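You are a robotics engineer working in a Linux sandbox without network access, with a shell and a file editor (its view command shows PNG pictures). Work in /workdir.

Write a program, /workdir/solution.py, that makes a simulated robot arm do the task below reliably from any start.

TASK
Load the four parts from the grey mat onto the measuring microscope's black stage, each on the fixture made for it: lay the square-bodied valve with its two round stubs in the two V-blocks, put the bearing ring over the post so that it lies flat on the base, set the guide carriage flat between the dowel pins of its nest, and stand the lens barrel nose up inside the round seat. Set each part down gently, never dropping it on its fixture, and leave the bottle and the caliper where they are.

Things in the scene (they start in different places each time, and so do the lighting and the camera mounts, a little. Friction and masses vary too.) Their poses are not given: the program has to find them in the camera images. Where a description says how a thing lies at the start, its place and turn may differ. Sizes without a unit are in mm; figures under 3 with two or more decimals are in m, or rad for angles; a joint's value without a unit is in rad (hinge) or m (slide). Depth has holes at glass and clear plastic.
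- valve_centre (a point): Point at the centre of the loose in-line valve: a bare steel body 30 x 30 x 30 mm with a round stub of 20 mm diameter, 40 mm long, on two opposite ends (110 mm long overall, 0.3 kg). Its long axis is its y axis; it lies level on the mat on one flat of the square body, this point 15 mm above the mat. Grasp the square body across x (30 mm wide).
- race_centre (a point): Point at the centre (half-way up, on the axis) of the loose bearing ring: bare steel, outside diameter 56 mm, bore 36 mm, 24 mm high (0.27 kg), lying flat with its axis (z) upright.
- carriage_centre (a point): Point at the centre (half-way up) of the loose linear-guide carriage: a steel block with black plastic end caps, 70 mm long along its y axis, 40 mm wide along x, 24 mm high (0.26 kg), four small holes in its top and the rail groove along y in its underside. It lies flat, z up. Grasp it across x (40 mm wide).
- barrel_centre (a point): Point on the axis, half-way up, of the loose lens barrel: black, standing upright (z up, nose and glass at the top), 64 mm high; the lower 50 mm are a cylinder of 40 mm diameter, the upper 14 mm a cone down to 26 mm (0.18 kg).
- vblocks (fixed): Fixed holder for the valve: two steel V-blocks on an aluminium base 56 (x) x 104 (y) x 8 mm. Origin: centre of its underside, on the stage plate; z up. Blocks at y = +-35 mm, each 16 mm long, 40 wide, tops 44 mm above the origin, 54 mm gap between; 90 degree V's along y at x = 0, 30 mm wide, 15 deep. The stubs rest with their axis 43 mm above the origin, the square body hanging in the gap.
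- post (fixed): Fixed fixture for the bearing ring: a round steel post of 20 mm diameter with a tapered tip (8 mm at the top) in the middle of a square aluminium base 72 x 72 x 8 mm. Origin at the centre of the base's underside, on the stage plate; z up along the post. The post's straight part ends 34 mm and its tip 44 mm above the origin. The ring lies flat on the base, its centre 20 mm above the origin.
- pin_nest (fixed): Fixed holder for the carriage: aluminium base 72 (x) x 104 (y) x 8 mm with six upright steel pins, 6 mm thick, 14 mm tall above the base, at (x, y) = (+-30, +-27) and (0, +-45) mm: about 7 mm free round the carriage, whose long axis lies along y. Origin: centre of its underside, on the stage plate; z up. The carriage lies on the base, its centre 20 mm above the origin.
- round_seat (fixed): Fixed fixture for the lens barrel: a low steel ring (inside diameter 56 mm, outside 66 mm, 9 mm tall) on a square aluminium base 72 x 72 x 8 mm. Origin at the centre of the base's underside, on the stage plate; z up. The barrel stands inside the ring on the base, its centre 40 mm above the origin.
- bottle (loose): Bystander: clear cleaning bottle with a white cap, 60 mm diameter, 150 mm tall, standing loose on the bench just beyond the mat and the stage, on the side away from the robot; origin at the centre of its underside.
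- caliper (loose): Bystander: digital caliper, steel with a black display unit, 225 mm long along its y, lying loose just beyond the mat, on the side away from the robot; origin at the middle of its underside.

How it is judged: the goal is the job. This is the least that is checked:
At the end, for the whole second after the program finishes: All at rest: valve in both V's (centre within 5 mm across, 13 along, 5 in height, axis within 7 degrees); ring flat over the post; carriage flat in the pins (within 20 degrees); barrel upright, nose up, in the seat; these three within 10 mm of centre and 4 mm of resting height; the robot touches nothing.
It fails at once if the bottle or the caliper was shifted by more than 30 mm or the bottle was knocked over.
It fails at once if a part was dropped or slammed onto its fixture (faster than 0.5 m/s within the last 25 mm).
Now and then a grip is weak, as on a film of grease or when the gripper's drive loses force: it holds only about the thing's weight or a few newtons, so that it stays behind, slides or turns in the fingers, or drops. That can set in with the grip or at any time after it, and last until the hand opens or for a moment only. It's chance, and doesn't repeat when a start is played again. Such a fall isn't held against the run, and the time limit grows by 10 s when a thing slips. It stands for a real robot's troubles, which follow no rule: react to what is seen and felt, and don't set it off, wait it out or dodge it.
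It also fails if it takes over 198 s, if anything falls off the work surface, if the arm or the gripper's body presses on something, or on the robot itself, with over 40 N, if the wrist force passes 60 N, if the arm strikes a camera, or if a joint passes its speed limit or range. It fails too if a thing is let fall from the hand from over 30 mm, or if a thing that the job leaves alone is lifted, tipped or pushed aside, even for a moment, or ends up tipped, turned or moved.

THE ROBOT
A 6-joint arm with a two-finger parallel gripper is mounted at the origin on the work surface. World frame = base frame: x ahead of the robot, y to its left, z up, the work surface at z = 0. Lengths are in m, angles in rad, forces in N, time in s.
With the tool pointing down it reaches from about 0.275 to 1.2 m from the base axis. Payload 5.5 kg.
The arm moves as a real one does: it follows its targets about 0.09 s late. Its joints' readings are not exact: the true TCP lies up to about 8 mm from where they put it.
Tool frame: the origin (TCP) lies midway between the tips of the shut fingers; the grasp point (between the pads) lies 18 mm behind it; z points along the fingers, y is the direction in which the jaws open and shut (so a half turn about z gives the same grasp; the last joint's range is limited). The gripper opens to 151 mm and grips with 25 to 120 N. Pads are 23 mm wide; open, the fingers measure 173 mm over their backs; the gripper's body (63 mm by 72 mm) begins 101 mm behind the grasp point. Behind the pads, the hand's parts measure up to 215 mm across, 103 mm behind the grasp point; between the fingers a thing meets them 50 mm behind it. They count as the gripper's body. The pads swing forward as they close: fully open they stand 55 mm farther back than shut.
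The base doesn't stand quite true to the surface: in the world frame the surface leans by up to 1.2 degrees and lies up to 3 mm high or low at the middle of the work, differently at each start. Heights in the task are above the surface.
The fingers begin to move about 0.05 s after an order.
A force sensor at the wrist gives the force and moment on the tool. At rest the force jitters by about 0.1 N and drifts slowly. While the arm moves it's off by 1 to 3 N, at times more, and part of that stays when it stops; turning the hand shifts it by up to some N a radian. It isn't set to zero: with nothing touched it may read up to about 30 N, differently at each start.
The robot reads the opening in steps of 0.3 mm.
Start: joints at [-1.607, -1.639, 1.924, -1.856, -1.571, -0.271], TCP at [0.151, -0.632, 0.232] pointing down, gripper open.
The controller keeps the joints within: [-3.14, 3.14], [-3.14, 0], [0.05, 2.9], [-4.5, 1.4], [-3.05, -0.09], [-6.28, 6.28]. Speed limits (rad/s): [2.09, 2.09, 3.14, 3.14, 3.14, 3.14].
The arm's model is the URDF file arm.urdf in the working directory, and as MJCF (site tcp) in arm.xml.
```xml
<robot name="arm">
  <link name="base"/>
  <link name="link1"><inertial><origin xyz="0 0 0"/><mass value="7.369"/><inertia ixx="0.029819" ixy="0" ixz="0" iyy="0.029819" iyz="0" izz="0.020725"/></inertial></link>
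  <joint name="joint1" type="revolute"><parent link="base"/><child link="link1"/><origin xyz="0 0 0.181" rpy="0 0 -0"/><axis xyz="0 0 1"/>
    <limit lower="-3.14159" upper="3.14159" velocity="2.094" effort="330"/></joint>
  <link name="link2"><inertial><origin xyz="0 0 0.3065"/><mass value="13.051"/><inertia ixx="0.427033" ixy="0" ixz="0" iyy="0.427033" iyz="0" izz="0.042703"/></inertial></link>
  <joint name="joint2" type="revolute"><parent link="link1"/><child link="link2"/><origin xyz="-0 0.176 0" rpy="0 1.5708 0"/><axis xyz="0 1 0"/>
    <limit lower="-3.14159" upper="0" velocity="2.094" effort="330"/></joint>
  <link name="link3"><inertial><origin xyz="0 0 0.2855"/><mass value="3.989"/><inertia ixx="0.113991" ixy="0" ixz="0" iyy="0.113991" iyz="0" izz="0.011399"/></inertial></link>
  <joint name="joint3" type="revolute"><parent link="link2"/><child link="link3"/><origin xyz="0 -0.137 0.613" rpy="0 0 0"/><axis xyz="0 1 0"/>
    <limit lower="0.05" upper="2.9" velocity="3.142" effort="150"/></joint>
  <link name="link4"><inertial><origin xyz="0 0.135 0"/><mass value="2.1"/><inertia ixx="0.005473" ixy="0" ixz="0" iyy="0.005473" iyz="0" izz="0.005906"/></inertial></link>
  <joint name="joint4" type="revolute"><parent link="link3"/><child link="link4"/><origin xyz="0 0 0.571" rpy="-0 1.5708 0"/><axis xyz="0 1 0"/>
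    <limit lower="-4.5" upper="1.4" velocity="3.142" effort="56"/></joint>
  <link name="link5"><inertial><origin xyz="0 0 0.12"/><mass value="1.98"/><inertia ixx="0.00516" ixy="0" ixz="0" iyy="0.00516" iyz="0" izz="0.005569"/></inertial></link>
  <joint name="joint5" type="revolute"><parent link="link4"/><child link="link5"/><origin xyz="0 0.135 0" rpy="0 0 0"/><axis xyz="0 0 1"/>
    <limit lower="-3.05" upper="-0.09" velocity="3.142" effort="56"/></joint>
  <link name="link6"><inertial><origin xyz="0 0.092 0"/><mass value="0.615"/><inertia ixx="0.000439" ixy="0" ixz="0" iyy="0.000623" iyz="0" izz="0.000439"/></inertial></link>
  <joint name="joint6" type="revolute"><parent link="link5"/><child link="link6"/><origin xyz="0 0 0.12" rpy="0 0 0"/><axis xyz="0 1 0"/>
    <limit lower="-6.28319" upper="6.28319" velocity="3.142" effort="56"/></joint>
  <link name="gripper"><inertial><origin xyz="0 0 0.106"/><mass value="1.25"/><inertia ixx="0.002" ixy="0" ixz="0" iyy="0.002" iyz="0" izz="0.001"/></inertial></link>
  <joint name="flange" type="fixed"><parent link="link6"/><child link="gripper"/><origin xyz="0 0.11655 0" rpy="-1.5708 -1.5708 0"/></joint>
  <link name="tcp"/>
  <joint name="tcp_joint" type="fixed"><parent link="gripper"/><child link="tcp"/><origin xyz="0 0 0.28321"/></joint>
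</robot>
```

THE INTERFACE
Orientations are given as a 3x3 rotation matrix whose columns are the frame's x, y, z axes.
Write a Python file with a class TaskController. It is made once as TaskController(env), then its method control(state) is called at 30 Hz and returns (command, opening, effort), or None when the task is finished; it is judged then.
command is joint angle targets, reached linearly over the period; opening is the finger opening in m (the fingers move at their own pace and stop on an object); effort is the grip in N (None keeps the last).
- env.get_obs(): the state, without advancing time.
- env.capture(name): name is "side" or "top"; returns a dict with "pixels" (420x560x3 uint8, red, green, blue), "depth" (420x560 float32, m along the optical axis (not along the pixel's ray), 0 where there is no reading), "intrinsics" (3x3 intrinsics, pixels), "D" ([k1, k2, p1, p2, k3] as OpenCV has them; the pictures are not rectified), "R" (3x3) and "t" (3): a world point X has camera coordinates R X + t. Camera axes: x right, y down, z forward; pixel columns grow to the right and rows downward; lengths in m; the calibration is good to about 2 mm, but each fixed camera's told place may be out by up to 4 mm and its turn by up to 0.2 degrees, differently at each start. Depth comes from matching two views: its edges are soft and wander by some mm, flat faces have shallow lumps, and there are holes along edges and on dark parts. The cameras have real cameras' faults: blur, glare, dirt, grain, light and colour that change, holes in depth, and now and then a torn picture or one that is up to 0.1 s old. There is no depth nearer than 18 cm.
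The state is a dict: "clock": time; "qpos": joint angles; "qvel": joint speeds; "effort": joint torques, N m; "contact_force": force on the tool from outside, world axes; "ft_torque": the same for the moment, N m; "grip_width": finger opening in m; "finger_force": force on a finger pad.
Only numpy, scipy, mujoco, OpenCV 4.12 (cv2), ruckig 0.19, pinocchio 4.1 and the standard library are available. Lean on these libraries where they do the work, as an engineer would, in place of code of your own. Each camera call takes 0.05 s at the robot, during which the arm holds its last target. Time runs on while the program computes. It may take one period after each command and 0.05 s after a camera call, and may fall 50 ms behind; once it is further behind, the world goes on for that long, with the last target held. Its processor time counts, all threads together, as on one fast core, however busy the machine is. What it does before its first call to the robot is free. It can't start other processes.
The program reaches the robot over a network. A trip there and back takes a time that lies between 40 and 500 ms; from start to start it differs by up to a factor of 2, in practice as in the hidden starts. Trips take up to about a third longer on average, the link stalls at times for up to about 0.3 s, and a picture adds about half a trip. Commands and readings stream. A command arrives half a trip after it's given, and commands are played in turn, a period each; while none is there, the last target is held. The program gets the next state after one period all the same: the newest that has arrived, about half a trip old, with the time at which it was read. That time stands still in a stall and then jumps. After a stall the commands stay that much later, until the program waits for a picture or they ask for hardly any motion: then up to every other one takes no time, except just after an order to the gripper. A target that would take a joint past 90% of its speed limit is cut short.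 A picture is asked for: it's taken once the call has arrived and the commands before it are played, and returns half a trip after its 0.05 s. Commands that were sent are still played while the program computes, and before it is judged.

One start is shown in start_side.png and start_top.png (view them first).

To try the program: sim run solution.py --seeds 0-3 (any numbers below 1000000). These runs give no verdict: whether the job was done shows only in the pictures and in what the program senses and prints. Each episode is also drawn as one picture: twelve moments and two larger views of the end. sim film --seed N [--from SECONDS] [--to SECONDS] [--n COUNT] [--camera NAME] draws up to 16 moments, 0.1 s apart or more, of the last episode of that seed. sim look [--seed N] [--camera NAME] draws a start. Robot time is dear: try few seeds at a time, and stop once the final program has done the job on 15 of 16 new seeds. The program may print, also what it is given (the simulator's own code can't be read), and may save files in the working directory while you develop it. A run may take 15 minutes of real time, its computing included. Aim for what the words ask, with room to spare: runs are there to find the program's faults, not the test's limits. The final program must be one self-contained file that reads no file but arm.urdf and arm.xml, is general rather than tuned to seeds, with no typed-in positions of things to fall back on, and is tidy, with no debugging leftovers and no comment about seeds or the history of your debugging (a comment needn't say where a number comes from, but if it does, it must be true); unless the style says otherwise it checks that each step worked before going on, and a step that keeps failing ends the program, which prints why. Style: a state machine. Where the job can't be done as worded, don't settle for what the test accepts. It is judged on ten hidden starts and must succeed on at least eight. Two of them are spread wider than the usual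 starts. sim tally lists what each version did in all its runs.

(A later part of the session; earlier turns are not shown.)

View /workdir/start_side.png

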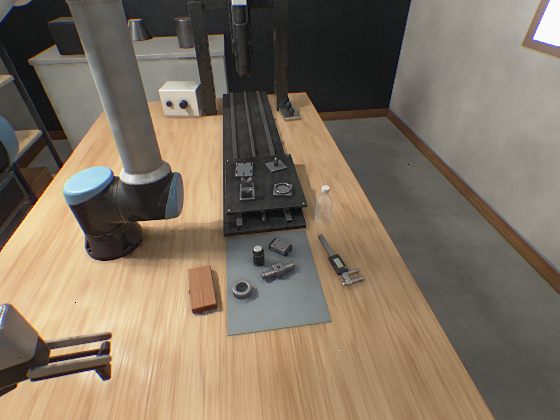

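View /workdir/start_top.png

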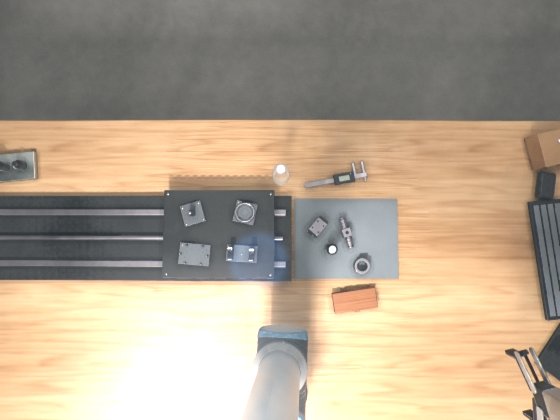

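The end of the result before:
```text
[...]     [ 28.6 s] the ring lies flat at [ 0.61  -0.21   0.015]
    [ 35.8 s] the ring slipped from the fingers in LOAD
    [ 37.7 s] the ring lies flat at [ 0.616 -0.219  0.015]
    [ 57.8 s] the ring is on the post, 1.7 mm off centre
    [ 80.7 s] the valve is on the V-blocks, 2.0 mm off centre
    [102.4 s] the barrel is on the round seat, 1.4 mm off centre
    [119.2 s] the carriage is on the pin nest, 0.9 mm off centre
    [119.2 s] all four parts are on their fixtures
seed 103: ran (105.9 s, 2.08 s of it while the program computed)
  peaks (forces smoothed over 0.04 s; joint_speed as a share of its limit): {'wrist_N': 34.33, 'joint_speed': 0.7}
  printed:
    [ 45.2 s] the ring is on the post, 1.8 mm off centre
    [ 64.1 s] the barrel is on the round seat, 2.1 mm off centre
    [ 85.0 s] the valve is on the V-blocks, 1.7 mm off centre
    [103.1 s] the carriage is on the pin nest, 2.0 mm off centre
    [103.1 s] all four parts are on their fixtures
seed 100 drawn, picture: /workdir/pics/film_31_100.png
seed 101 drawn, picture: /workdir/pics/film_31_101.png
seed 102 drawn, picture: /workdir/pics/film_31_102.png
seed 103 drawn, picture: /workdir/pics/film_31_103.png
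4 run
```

```bash
cd /workdir; cat > dev/ends.py <<'E'
import cv2,sys,glob,os,numpy as np
rows=[]
for s in sys.argv[1:]:
    im=cv2.imread(max(glob.glob(f'pics/film_*_{s}.png'),key=os.path.getmtime))
    a=cv2.resize(im[815:1015,120:450],None,fx=2,fy=2,interpolation=cv2.INTER_CUBIC); b=cv2.resize(im[810:943,805:965],(480,400),interpolation=cv2.INTER_CUBIC)
    cv2.putText(a,s,(5,25),0,.9,(0,255,255),2); rows.append(np.hstack([a[:,:],b])[:, :])
rows=[cv2.resize(r,None,fx=.85,fy=.85,interpolation=cv2.INTER_AREA) for r in rows]
if len(rows)%2: rows.append(rows[0]*0)
cv2.imwrite('pics/ends.png',np.vstack([np.hstack(rows[i:i+2]) for i in range(0,len(rows),2)]))
E
python3 dev/ends.py 100 101 102 103
```

View /workdir/pics/ends.png

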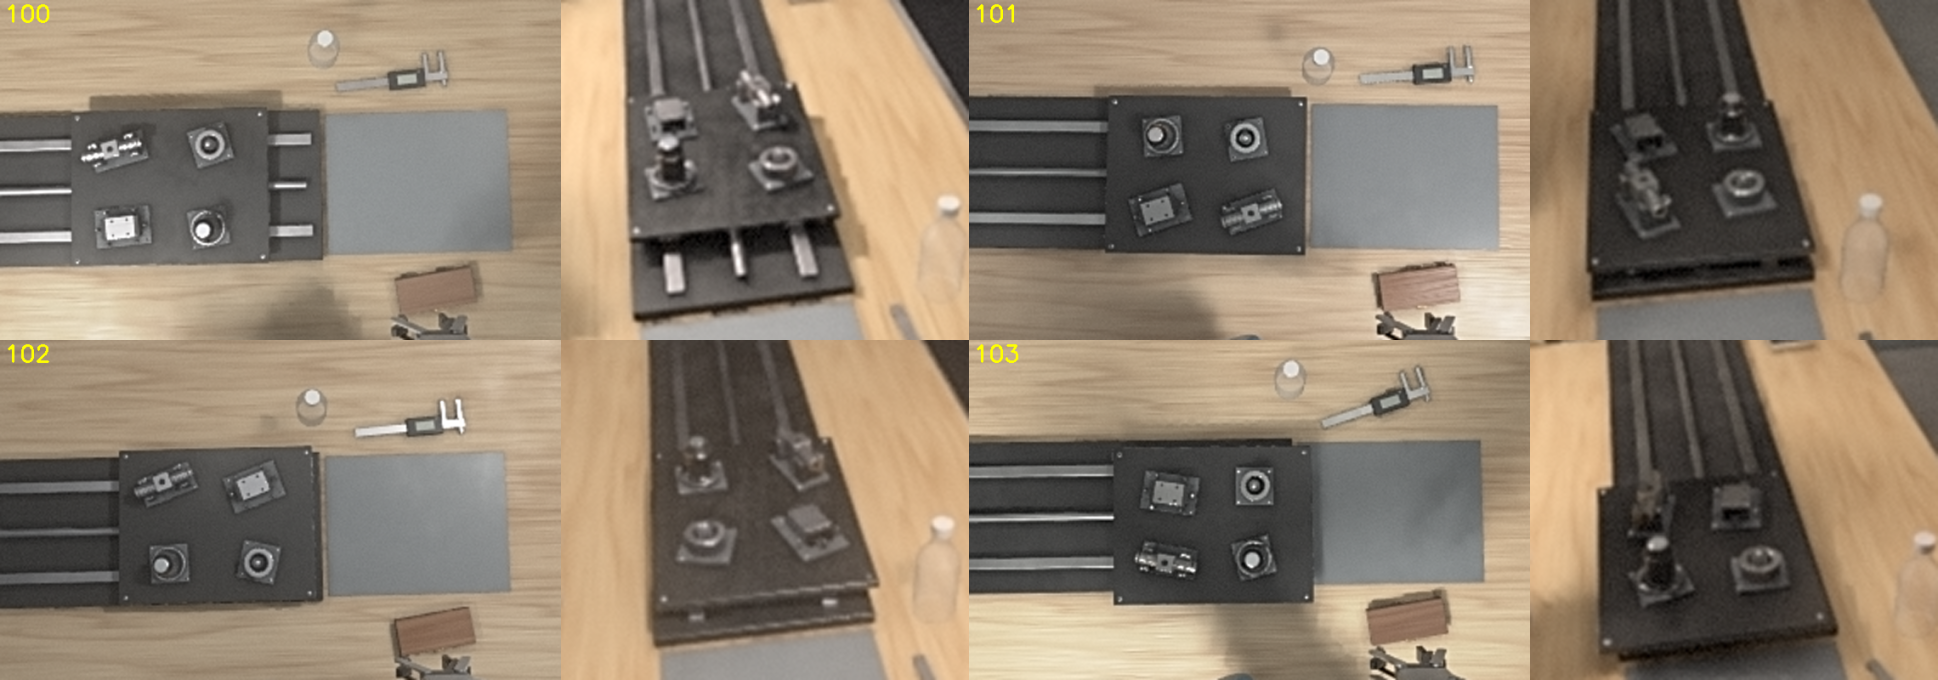

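```bash
cd /workdir; sim run solution.py --seeds 104-109 | grep -v drawn; python3 dev/ends.py 104 105 106 107 108 109
```

View /workdir/pics/ends.png

```text
seed 104: ran (93.23 s, 1.46 s of it while the program computed)
  peaks (forces smoothed over 0.04 s; joint_speed as a share of its limit): {'wrist_N': 23.28, 'joint_speed': 0.7}
  printed:
    [ 36.4 s] the ring is on the post, 0.8 mm off centre
    [ 54.2 s] the barrel is on the round seat, 1.8 mm off centre
    [ 75.2 s] the valve is on the V-blocks, 0.6 mm off centre
    [ 90.6 s] the carriage is on the pin nest, 1.7 mm off centre
    [ 90.6 s] all four parts are on their fixtures
seed 105: ran (101.37 s, 1.55 s of it while the program computed)
  peaks (forces smoothed over 0.04 s; joint_speed as a share of its limit): {'wrist_N': 22.16, 'joint_speed': 0.7}
  printed:
    [ 39.7 s] the ring is on the post, 4.4 mm off centre
    [ 59.8 s] the valve is on the V-blocks, 0.7 mm off centre
    [ 79.8 s] the barrel is on the round seat, 1.0 mm off centre
    [ 98.7 s] the carriage is on the pin nest, 0.4 mm off centre
    [ 98.7 s] all four parts are on their fixtures
seed 106: ran (123.22 s, 2.11 s of it while the program computed)
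  peaks (forces smoothed over 0.04 s; joint_speed as a share of its limit): {'wrist_N': 26.45, 'joint_speed': 0.7}
  printed:
    [ 37.5 s] the ring is on the post, 1.8 mm off centre
    [ 58.9 s] the valve is on the V-blocks, 1.8 mm off centre
    [ 79.0 s] the barrel is on the round seat, 0.3 mm off centre
    [ 84.8 s] the grip on the carriage is weak
    [ 90.9 s] the carriage lies flat at [ 0.547 -0.122  0.014]
    [ 97.1 s] the grip on the carriage is weak
    [103.0 s] the carriage lies flat at [ 0.546 -0.122  0.014]
    [120.4 s] the carriage is on the pin nest, 1.0 mm off centre
    [120.4 s] all four parts are on their fixtures
seed 107: ran (108.81 s, 1.73 s of it while the program computed)
  peaks (forces smoothed over 0.04 s; joint_speed as a share of its limit): {'wrist_N': 26.79, 'joint_speed': 0.7}
  printed:
    [ 44.5 s] the ring is on the post, 1.7 mm off centre
    [ 67.2 s] the valve is on the V-blocks, 1.9 mm off centre
    [ 87.3 s] the barrel is on the round seat, 1.0 mm off centre
    [105.7 s] the carriage is on the pin nest, 1.6 mm off centre
    [105.7 s] all four parts are on their fixtures
seed 108: ran (98.17 s, 1.69 s of it while the program computed)
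  peaks (forces smoothed over 0.04 s; joint_speed as a share of its limit): {'wrist_N': 24.85, 'joint_speed': 0.7}
  printed:
    [ 42.8 s] the ring is on the post, 1.6 mm off centre
    [ 62.2 s] the valve is on the V-blocks, 1.3 mm off centre
    [ 80.2 s] the barrel is on the round seat, 0.7 mm off centre
    [ 95.5 s] the carriage is on the pin nest, 2.6 mm off centre
    [ 95.5 s] all four parts are on their fixtures
seed 109: ran (126.77 s, 2.42 s of it while the program computed)
  peaks (forces smoothed over 0.04 s; joint_speed as a share of its limit): {'wrist_N': 24.49, 'joint_speed': 0.7}
  printed:
    [ 34.1 s] the ring did not come to rest at the depth of its seat
    [ 45.2 s] the ring lies flat at [ 0.513 -0.353  0.014]
    [ 70.3 s] the barrel is on the round seat, 4.2 mm off centre
    [ 91.3 s] the valve is on the V-blocks, 2.1 mm off centre
    [106.4 s] the carriage is on the pin nest, 1.8 mm off centre
    [124.2 s] the ring is on the post, 2.6 mm off centre
    [124.2 s] all four parts are on their fixtures
6 run
```

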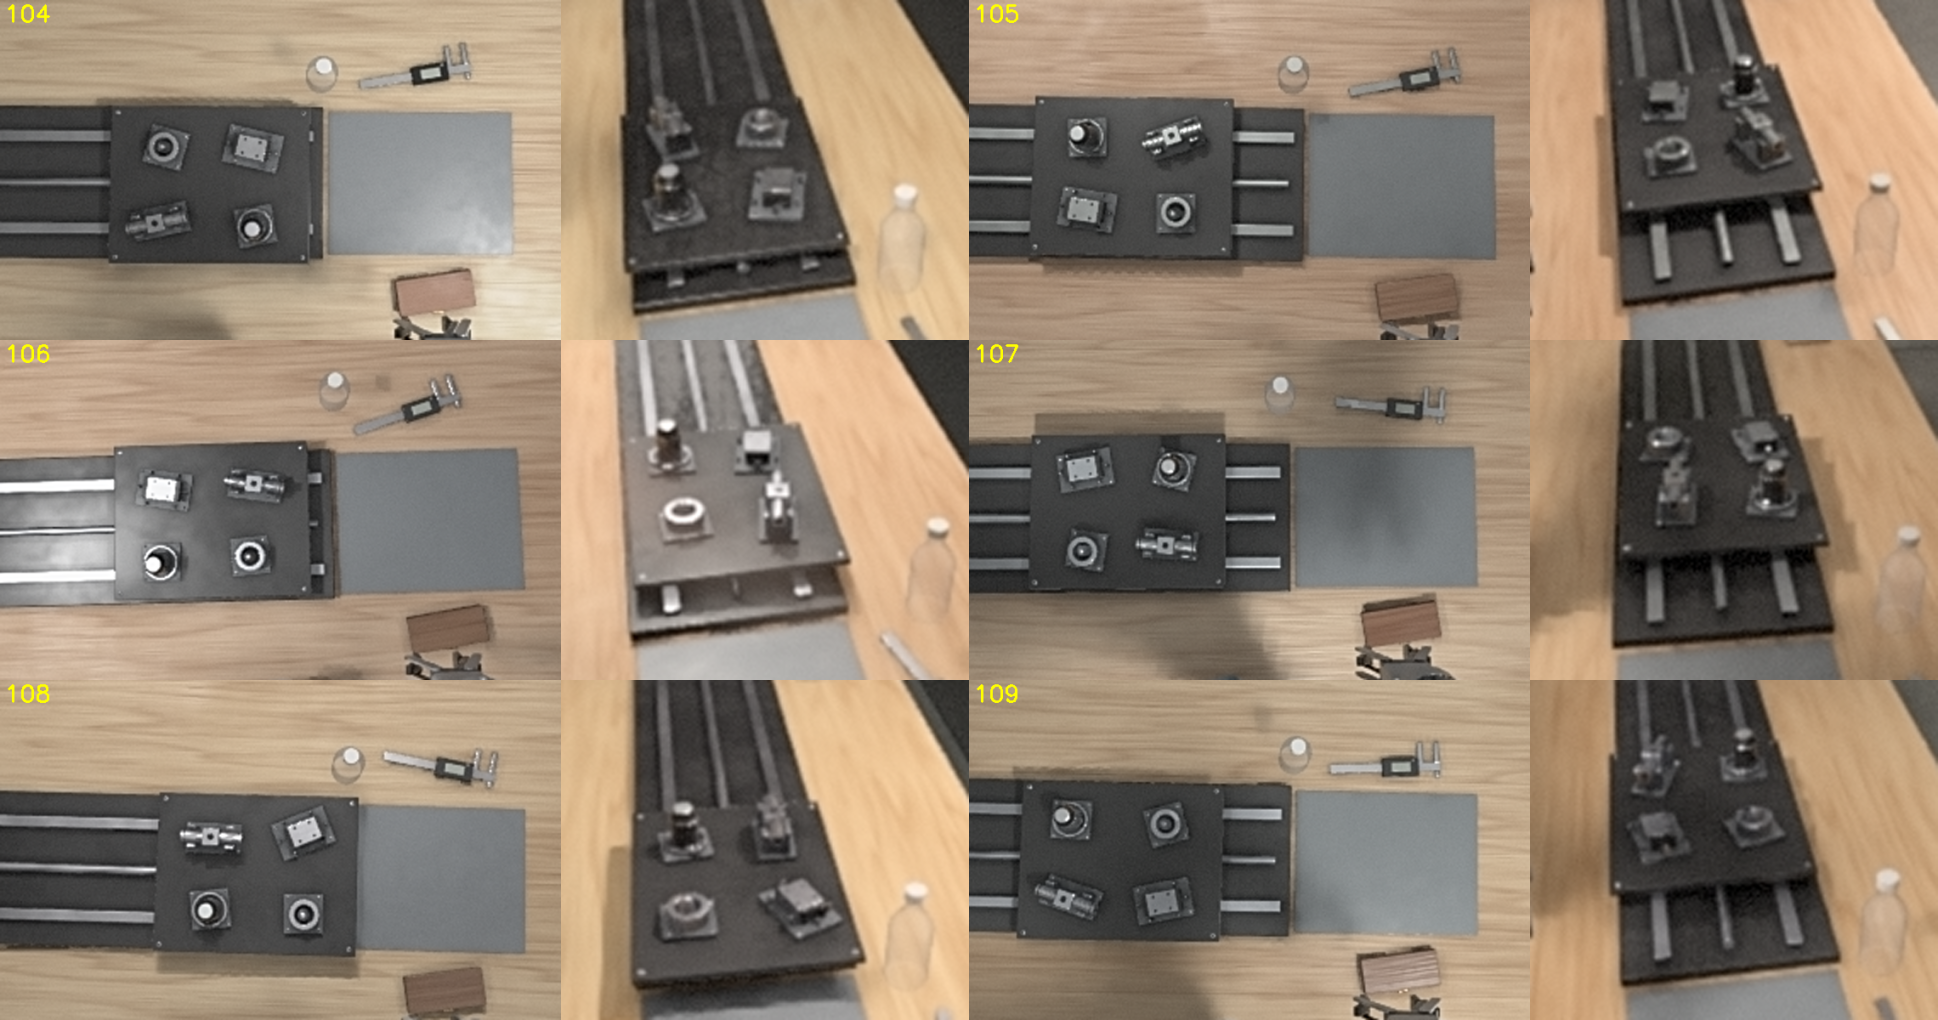

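```bash
cd /workdir; sim run solution.py --seeds 110-115 | grep -v drawn; python3 dev/ends.py 110 111 112 113 114 115; md5sum solution.py
```

View /workdir/pics/ends.png

```text
seed 110: ran (100.66 s, 1.46 s of it while the program computed)
  peaks (forces smoothed over 0.04 s; joint_speed as a share of its limit): {'wrist_N': 19.77, 'joint_speed': 0.7}
  printed:
    [ 40.7 s] the ring is on the post, 2.7 mm off centre
    [ 60.7 s] the barrel is on the round seat, 1.1 mm off centre
    [ 80.7 s] the valve is on the V-blocks, 1.9 mm off centre
    [ 97.8 s] the carriage is on the pin nest, 1.6 mm off centre
    [ 97.8 s] all four parts are on their fixtures
seed 111: ran (105.35 s, 1.82 s of it while the program computed)
  peaks (forces smoothed over 0.04 s; joint_speed as a share of its limit): {'wrist_N': 27.42, 'joint_speed': 0.7}
  printed:
    [ 37.9 s] the ring is on the post, 1.6 mm off centre
    [ 58.4 s] the valve is on the V-blocks, 1.8 mm off centre
    [ 77.3 s] the barrel is on the round seat, 2.0 mm off centre
    [ 83.8 s] the carriage slipped from the fingers in LOAD
    [ 85.5 s] the carriage lies flat at [ 0.574 -0.379  0.014]
    [102.5 s] the carriage is on the pin nest, 4.6 mm off centre
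    [102.5 s] all four parts are on their fixtures
seed 112: ran (108.62 s, 1.72 s of it while the program computed)
  peaks (forces smoothed over 0.04 s; joint_speed as a share of its limit): {'wrist_N': 24.38, 'joint_speed': 0.7}
  printed:
    [ 45.3 s] the ring is on the post, 1.0 mm off centre
    [ 66.8 s] the valve is on the V-blocks, 0.7 mm off centre
    [ 87.8 s] the barrel is on the round seat, 0.3 mm off centre
    [105.6 s] the carriage is on the pin nest, 0.4 mm off centre
    [105.6 s] all four parts are on their fixtures
seed 113: ran (92.59 s, 1.55 s of it while the program computed)
  peaks (forces smoothed over 0.04 s; joint_speed as a share of its limit): {'wrist_N': 26.37, 'joint_speed': 0.7}
  printed:
    [ 36.0 s] the ring is on the post, 2.3 mm off centre
    [ 54.8 s] the valve is on the V-blocks, 0.6 mm off centre
    [ 72.8 s] the barrel is on the round seat, 1.0 mm off centre
    [ 89.8 s] the carriage is on the pin nest, 1.9 mm off centre
    [ 89.8 s] all four parts are on their fixtures
seed 114: ran (112.34 s, 1.74 s of it while the program computed)
  peaks (forces smoothed over 0.04 s; joint_speed as a share of its limit): {'wrist_N': 23.33, 'joint_speed': 0.7}
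  printed:
    [ 48.1 s] the ring is on the post, 3.4 mm off centre
    [ 69.8 s] the valve is on the V-blocks, 3.3 mm off centre
    [ 91.1 s] the barrel is on the round seat, 2.5 mm off centre
    [109.3 s] the carriage is on the pin nest, 0.9 mm off centre
    [109.3 s] all four parts are on their fixtures
seed 115: ran (87.77 s, 1.57 s of it while the program computed)
  peaks (forces smoothed over 0.04 s; joint_speed as a share of its limit): {'wrist_N': 24.75, 'joint_speed': 0.7}
  printed:
    [ 33.1 s] the ring is on the post, 1.7 mm off centre
    [ 52.6 s] the valve is on the V-blocks, 1.1 mm off centre
    [ 69.3 s] the barrel is on the round seat, 2.7 mm off centre
    [ 85.4 s] the carriage is on the pin nest, 2.5 mm off centre
    [ 85.4 s] all four parts are on their fixtures
6 run
7fa397c1b3d62e993b4e165e92ac88b0  solution.py
```

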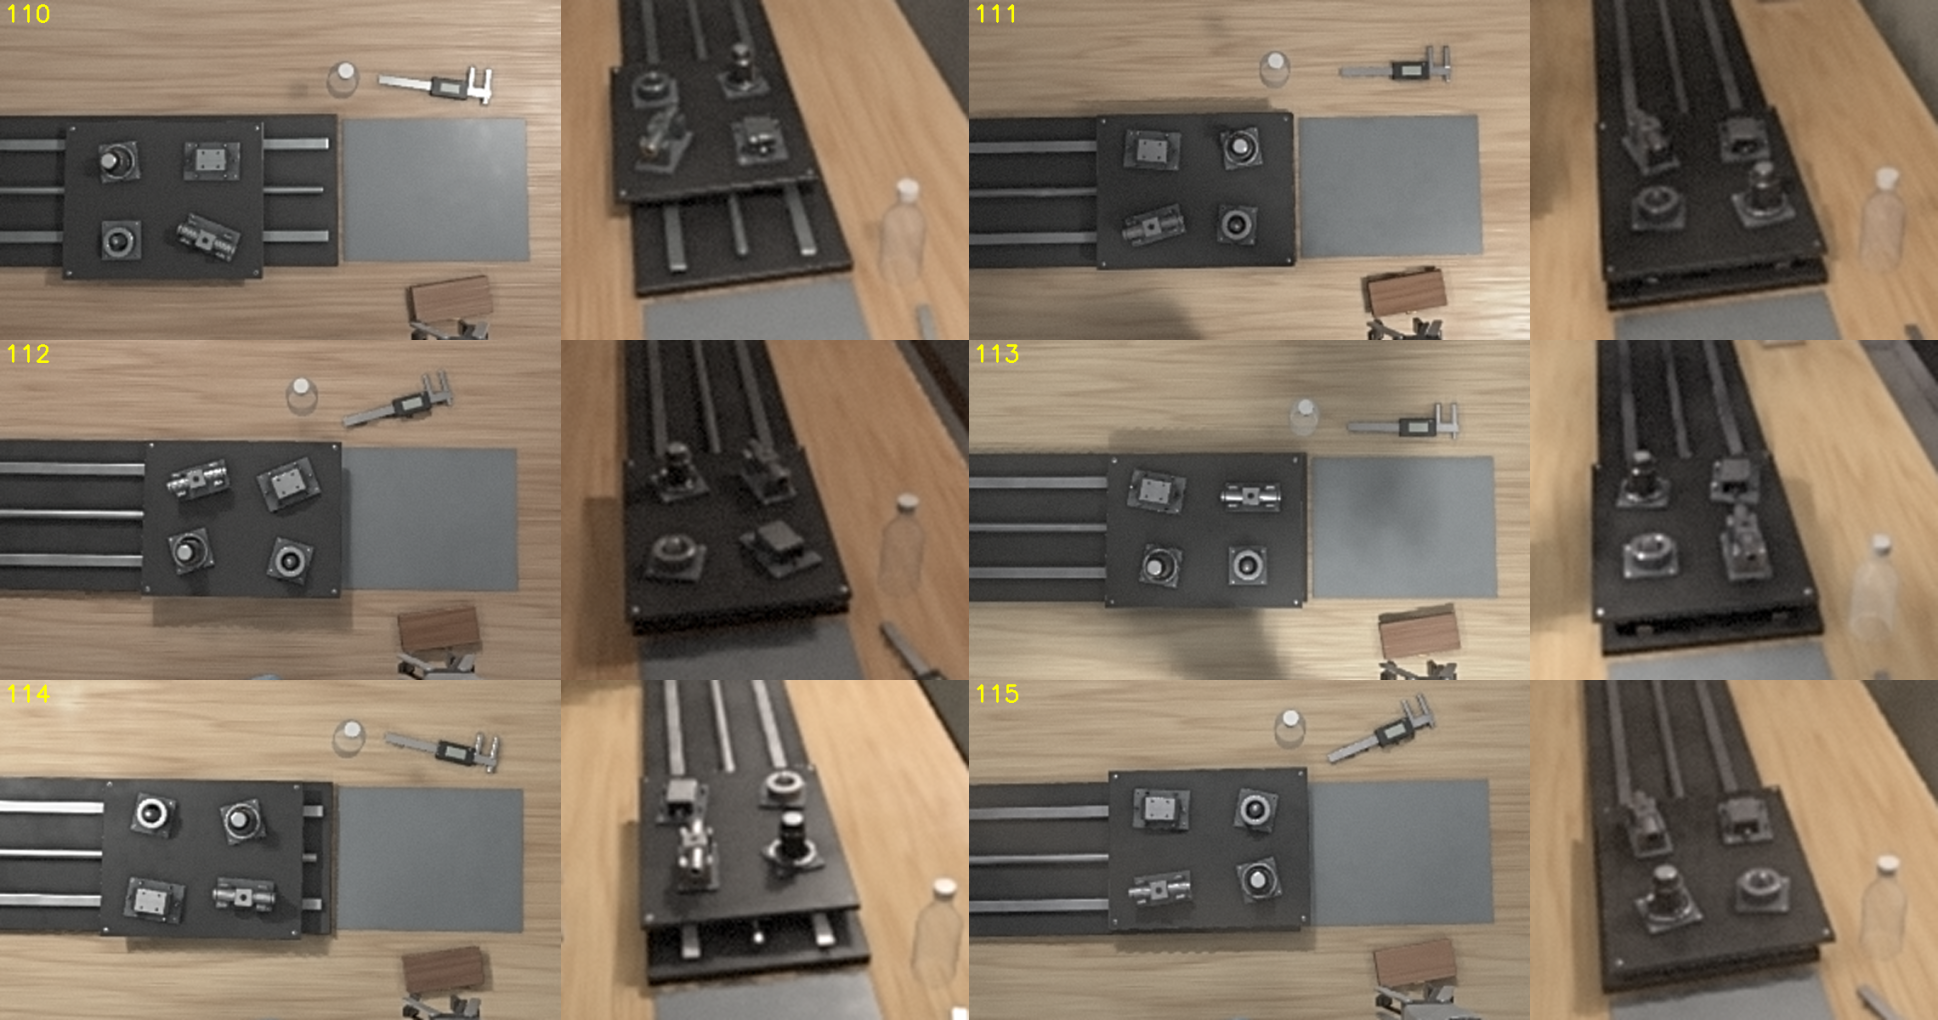

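```bash
cd /workdir; sim tally | tail -30; grep -nE "seed|pickle|debug|TODO|open\(" solution.py; head -24 solution.py; wc -l solution.py
```

```text
versions 1-1: 6 runs
version 2, dev/exp1.py: 2 runs, on seeds 2-3; peak wrist force 58 N, highest fall 0 mm, largest shift of a thing to be left alone 0 mm
version 3, dev/dbg.py: 3 runs, on seeds 0-2; peak wrist force 74 N, highest fall 0 mm, largest shift of a thing to be left alone 0 mm
version 4, dev/dbg2.py: 1 runs, on seeds 0; peak wrist force 30 N, highest fall 0 mm, largest shift of a thing to be left alone 0 mm
version 5, dev/dbg.py: 6 runs, on seeds 3-8; peak wrist force 53 N, highest fall 108 mm, largest shift of a thing to be left alone 0 mm
version 6, dev/dbg2.py: 2 runs, on seeds 9-10; peak wrist force 25 N, highest fall 1 mm, largest shift of a thing to be left alone 0 mm
version 7, dev/dbg2.py: 2 runs, on seeds 11-12; peak wrist force 38 N, highest fall 0 mm, largest shift of a thing to be left alone 0 mm
version 8, dev/dbg2.py: 1 runs, on seeds 13; peak wrist force 25 N, highest fall 0 mm, largest shift of a thing to be left alone 0 mm
version 9, dev/dbg3.py: 1 runs, on seeds 14; peak wrist force 27 N, highest fall 0 mm, largest shift of a thing to be left alone 0 mm
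version 10, dev/dbg4.py: 1 runs, on seeds 15; peak wrist force 28 N, highest fall 31 mm, largest shift of a thing to be left alone 0 mm
version 11, dev/dbg3.py: 1 runs, on seeds 14; peak wrist force 27 N, highest fall 1 mm, largest shift of a thing to be left alone 0 mm
version 12, dev/dbg4.py: 1 runs, on seeds 15; peak wrist force 61 N, highest fall 0 mm, largest shift of a thing to be left alone 0 mm
version 13, solution.py as it stands: 16 runs, on seeds 100-115; peak wrist force 34 N, highest fall 1 mm, largest shift of a thing to be left alone 0 mm
545:    def solve(self, pose, seed=None):
547:        if seed is None:
549:            seed = self.joints + [swing, 0, 0, 0, 0, swing - pose[3] + self.pose[3]]
551:        joints = seed.copy()
"""Loads four parts from the mat onto their fixtures on a measuring microscope's stage.

The top camera finds things: by shape in a height map, then exactly by their edges in the colour
picture. Camera and arm disagree by more than the fixtures' play, so the offset between them is
learnt as the job goes: by touching the mat, by feeling which finger meets a part first, and by
looking at where a part was left. Parts are lowered by feel, and every step is followed by a check.

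Places are in the bench frame, whose xy plane is the work surface. Units are m, rad, N and s,
except for the dimensions of shapes and of the hand, which are in mm.
"""
from dataclasses import dataclass, replace
from enum import Enum, auto
from itertools import product

import cv2
import numpy as np
import pinocchio as pin
from ruckig import InputParameter, Ruckig, Synchronization, Trajectory
from scipy import ndimage, optimize
from scipy.spatial.transform import Rotation

cv2.setNumThreads(1)
MM = 1e-3
DT = 1 / 30
1125 solution.py
```

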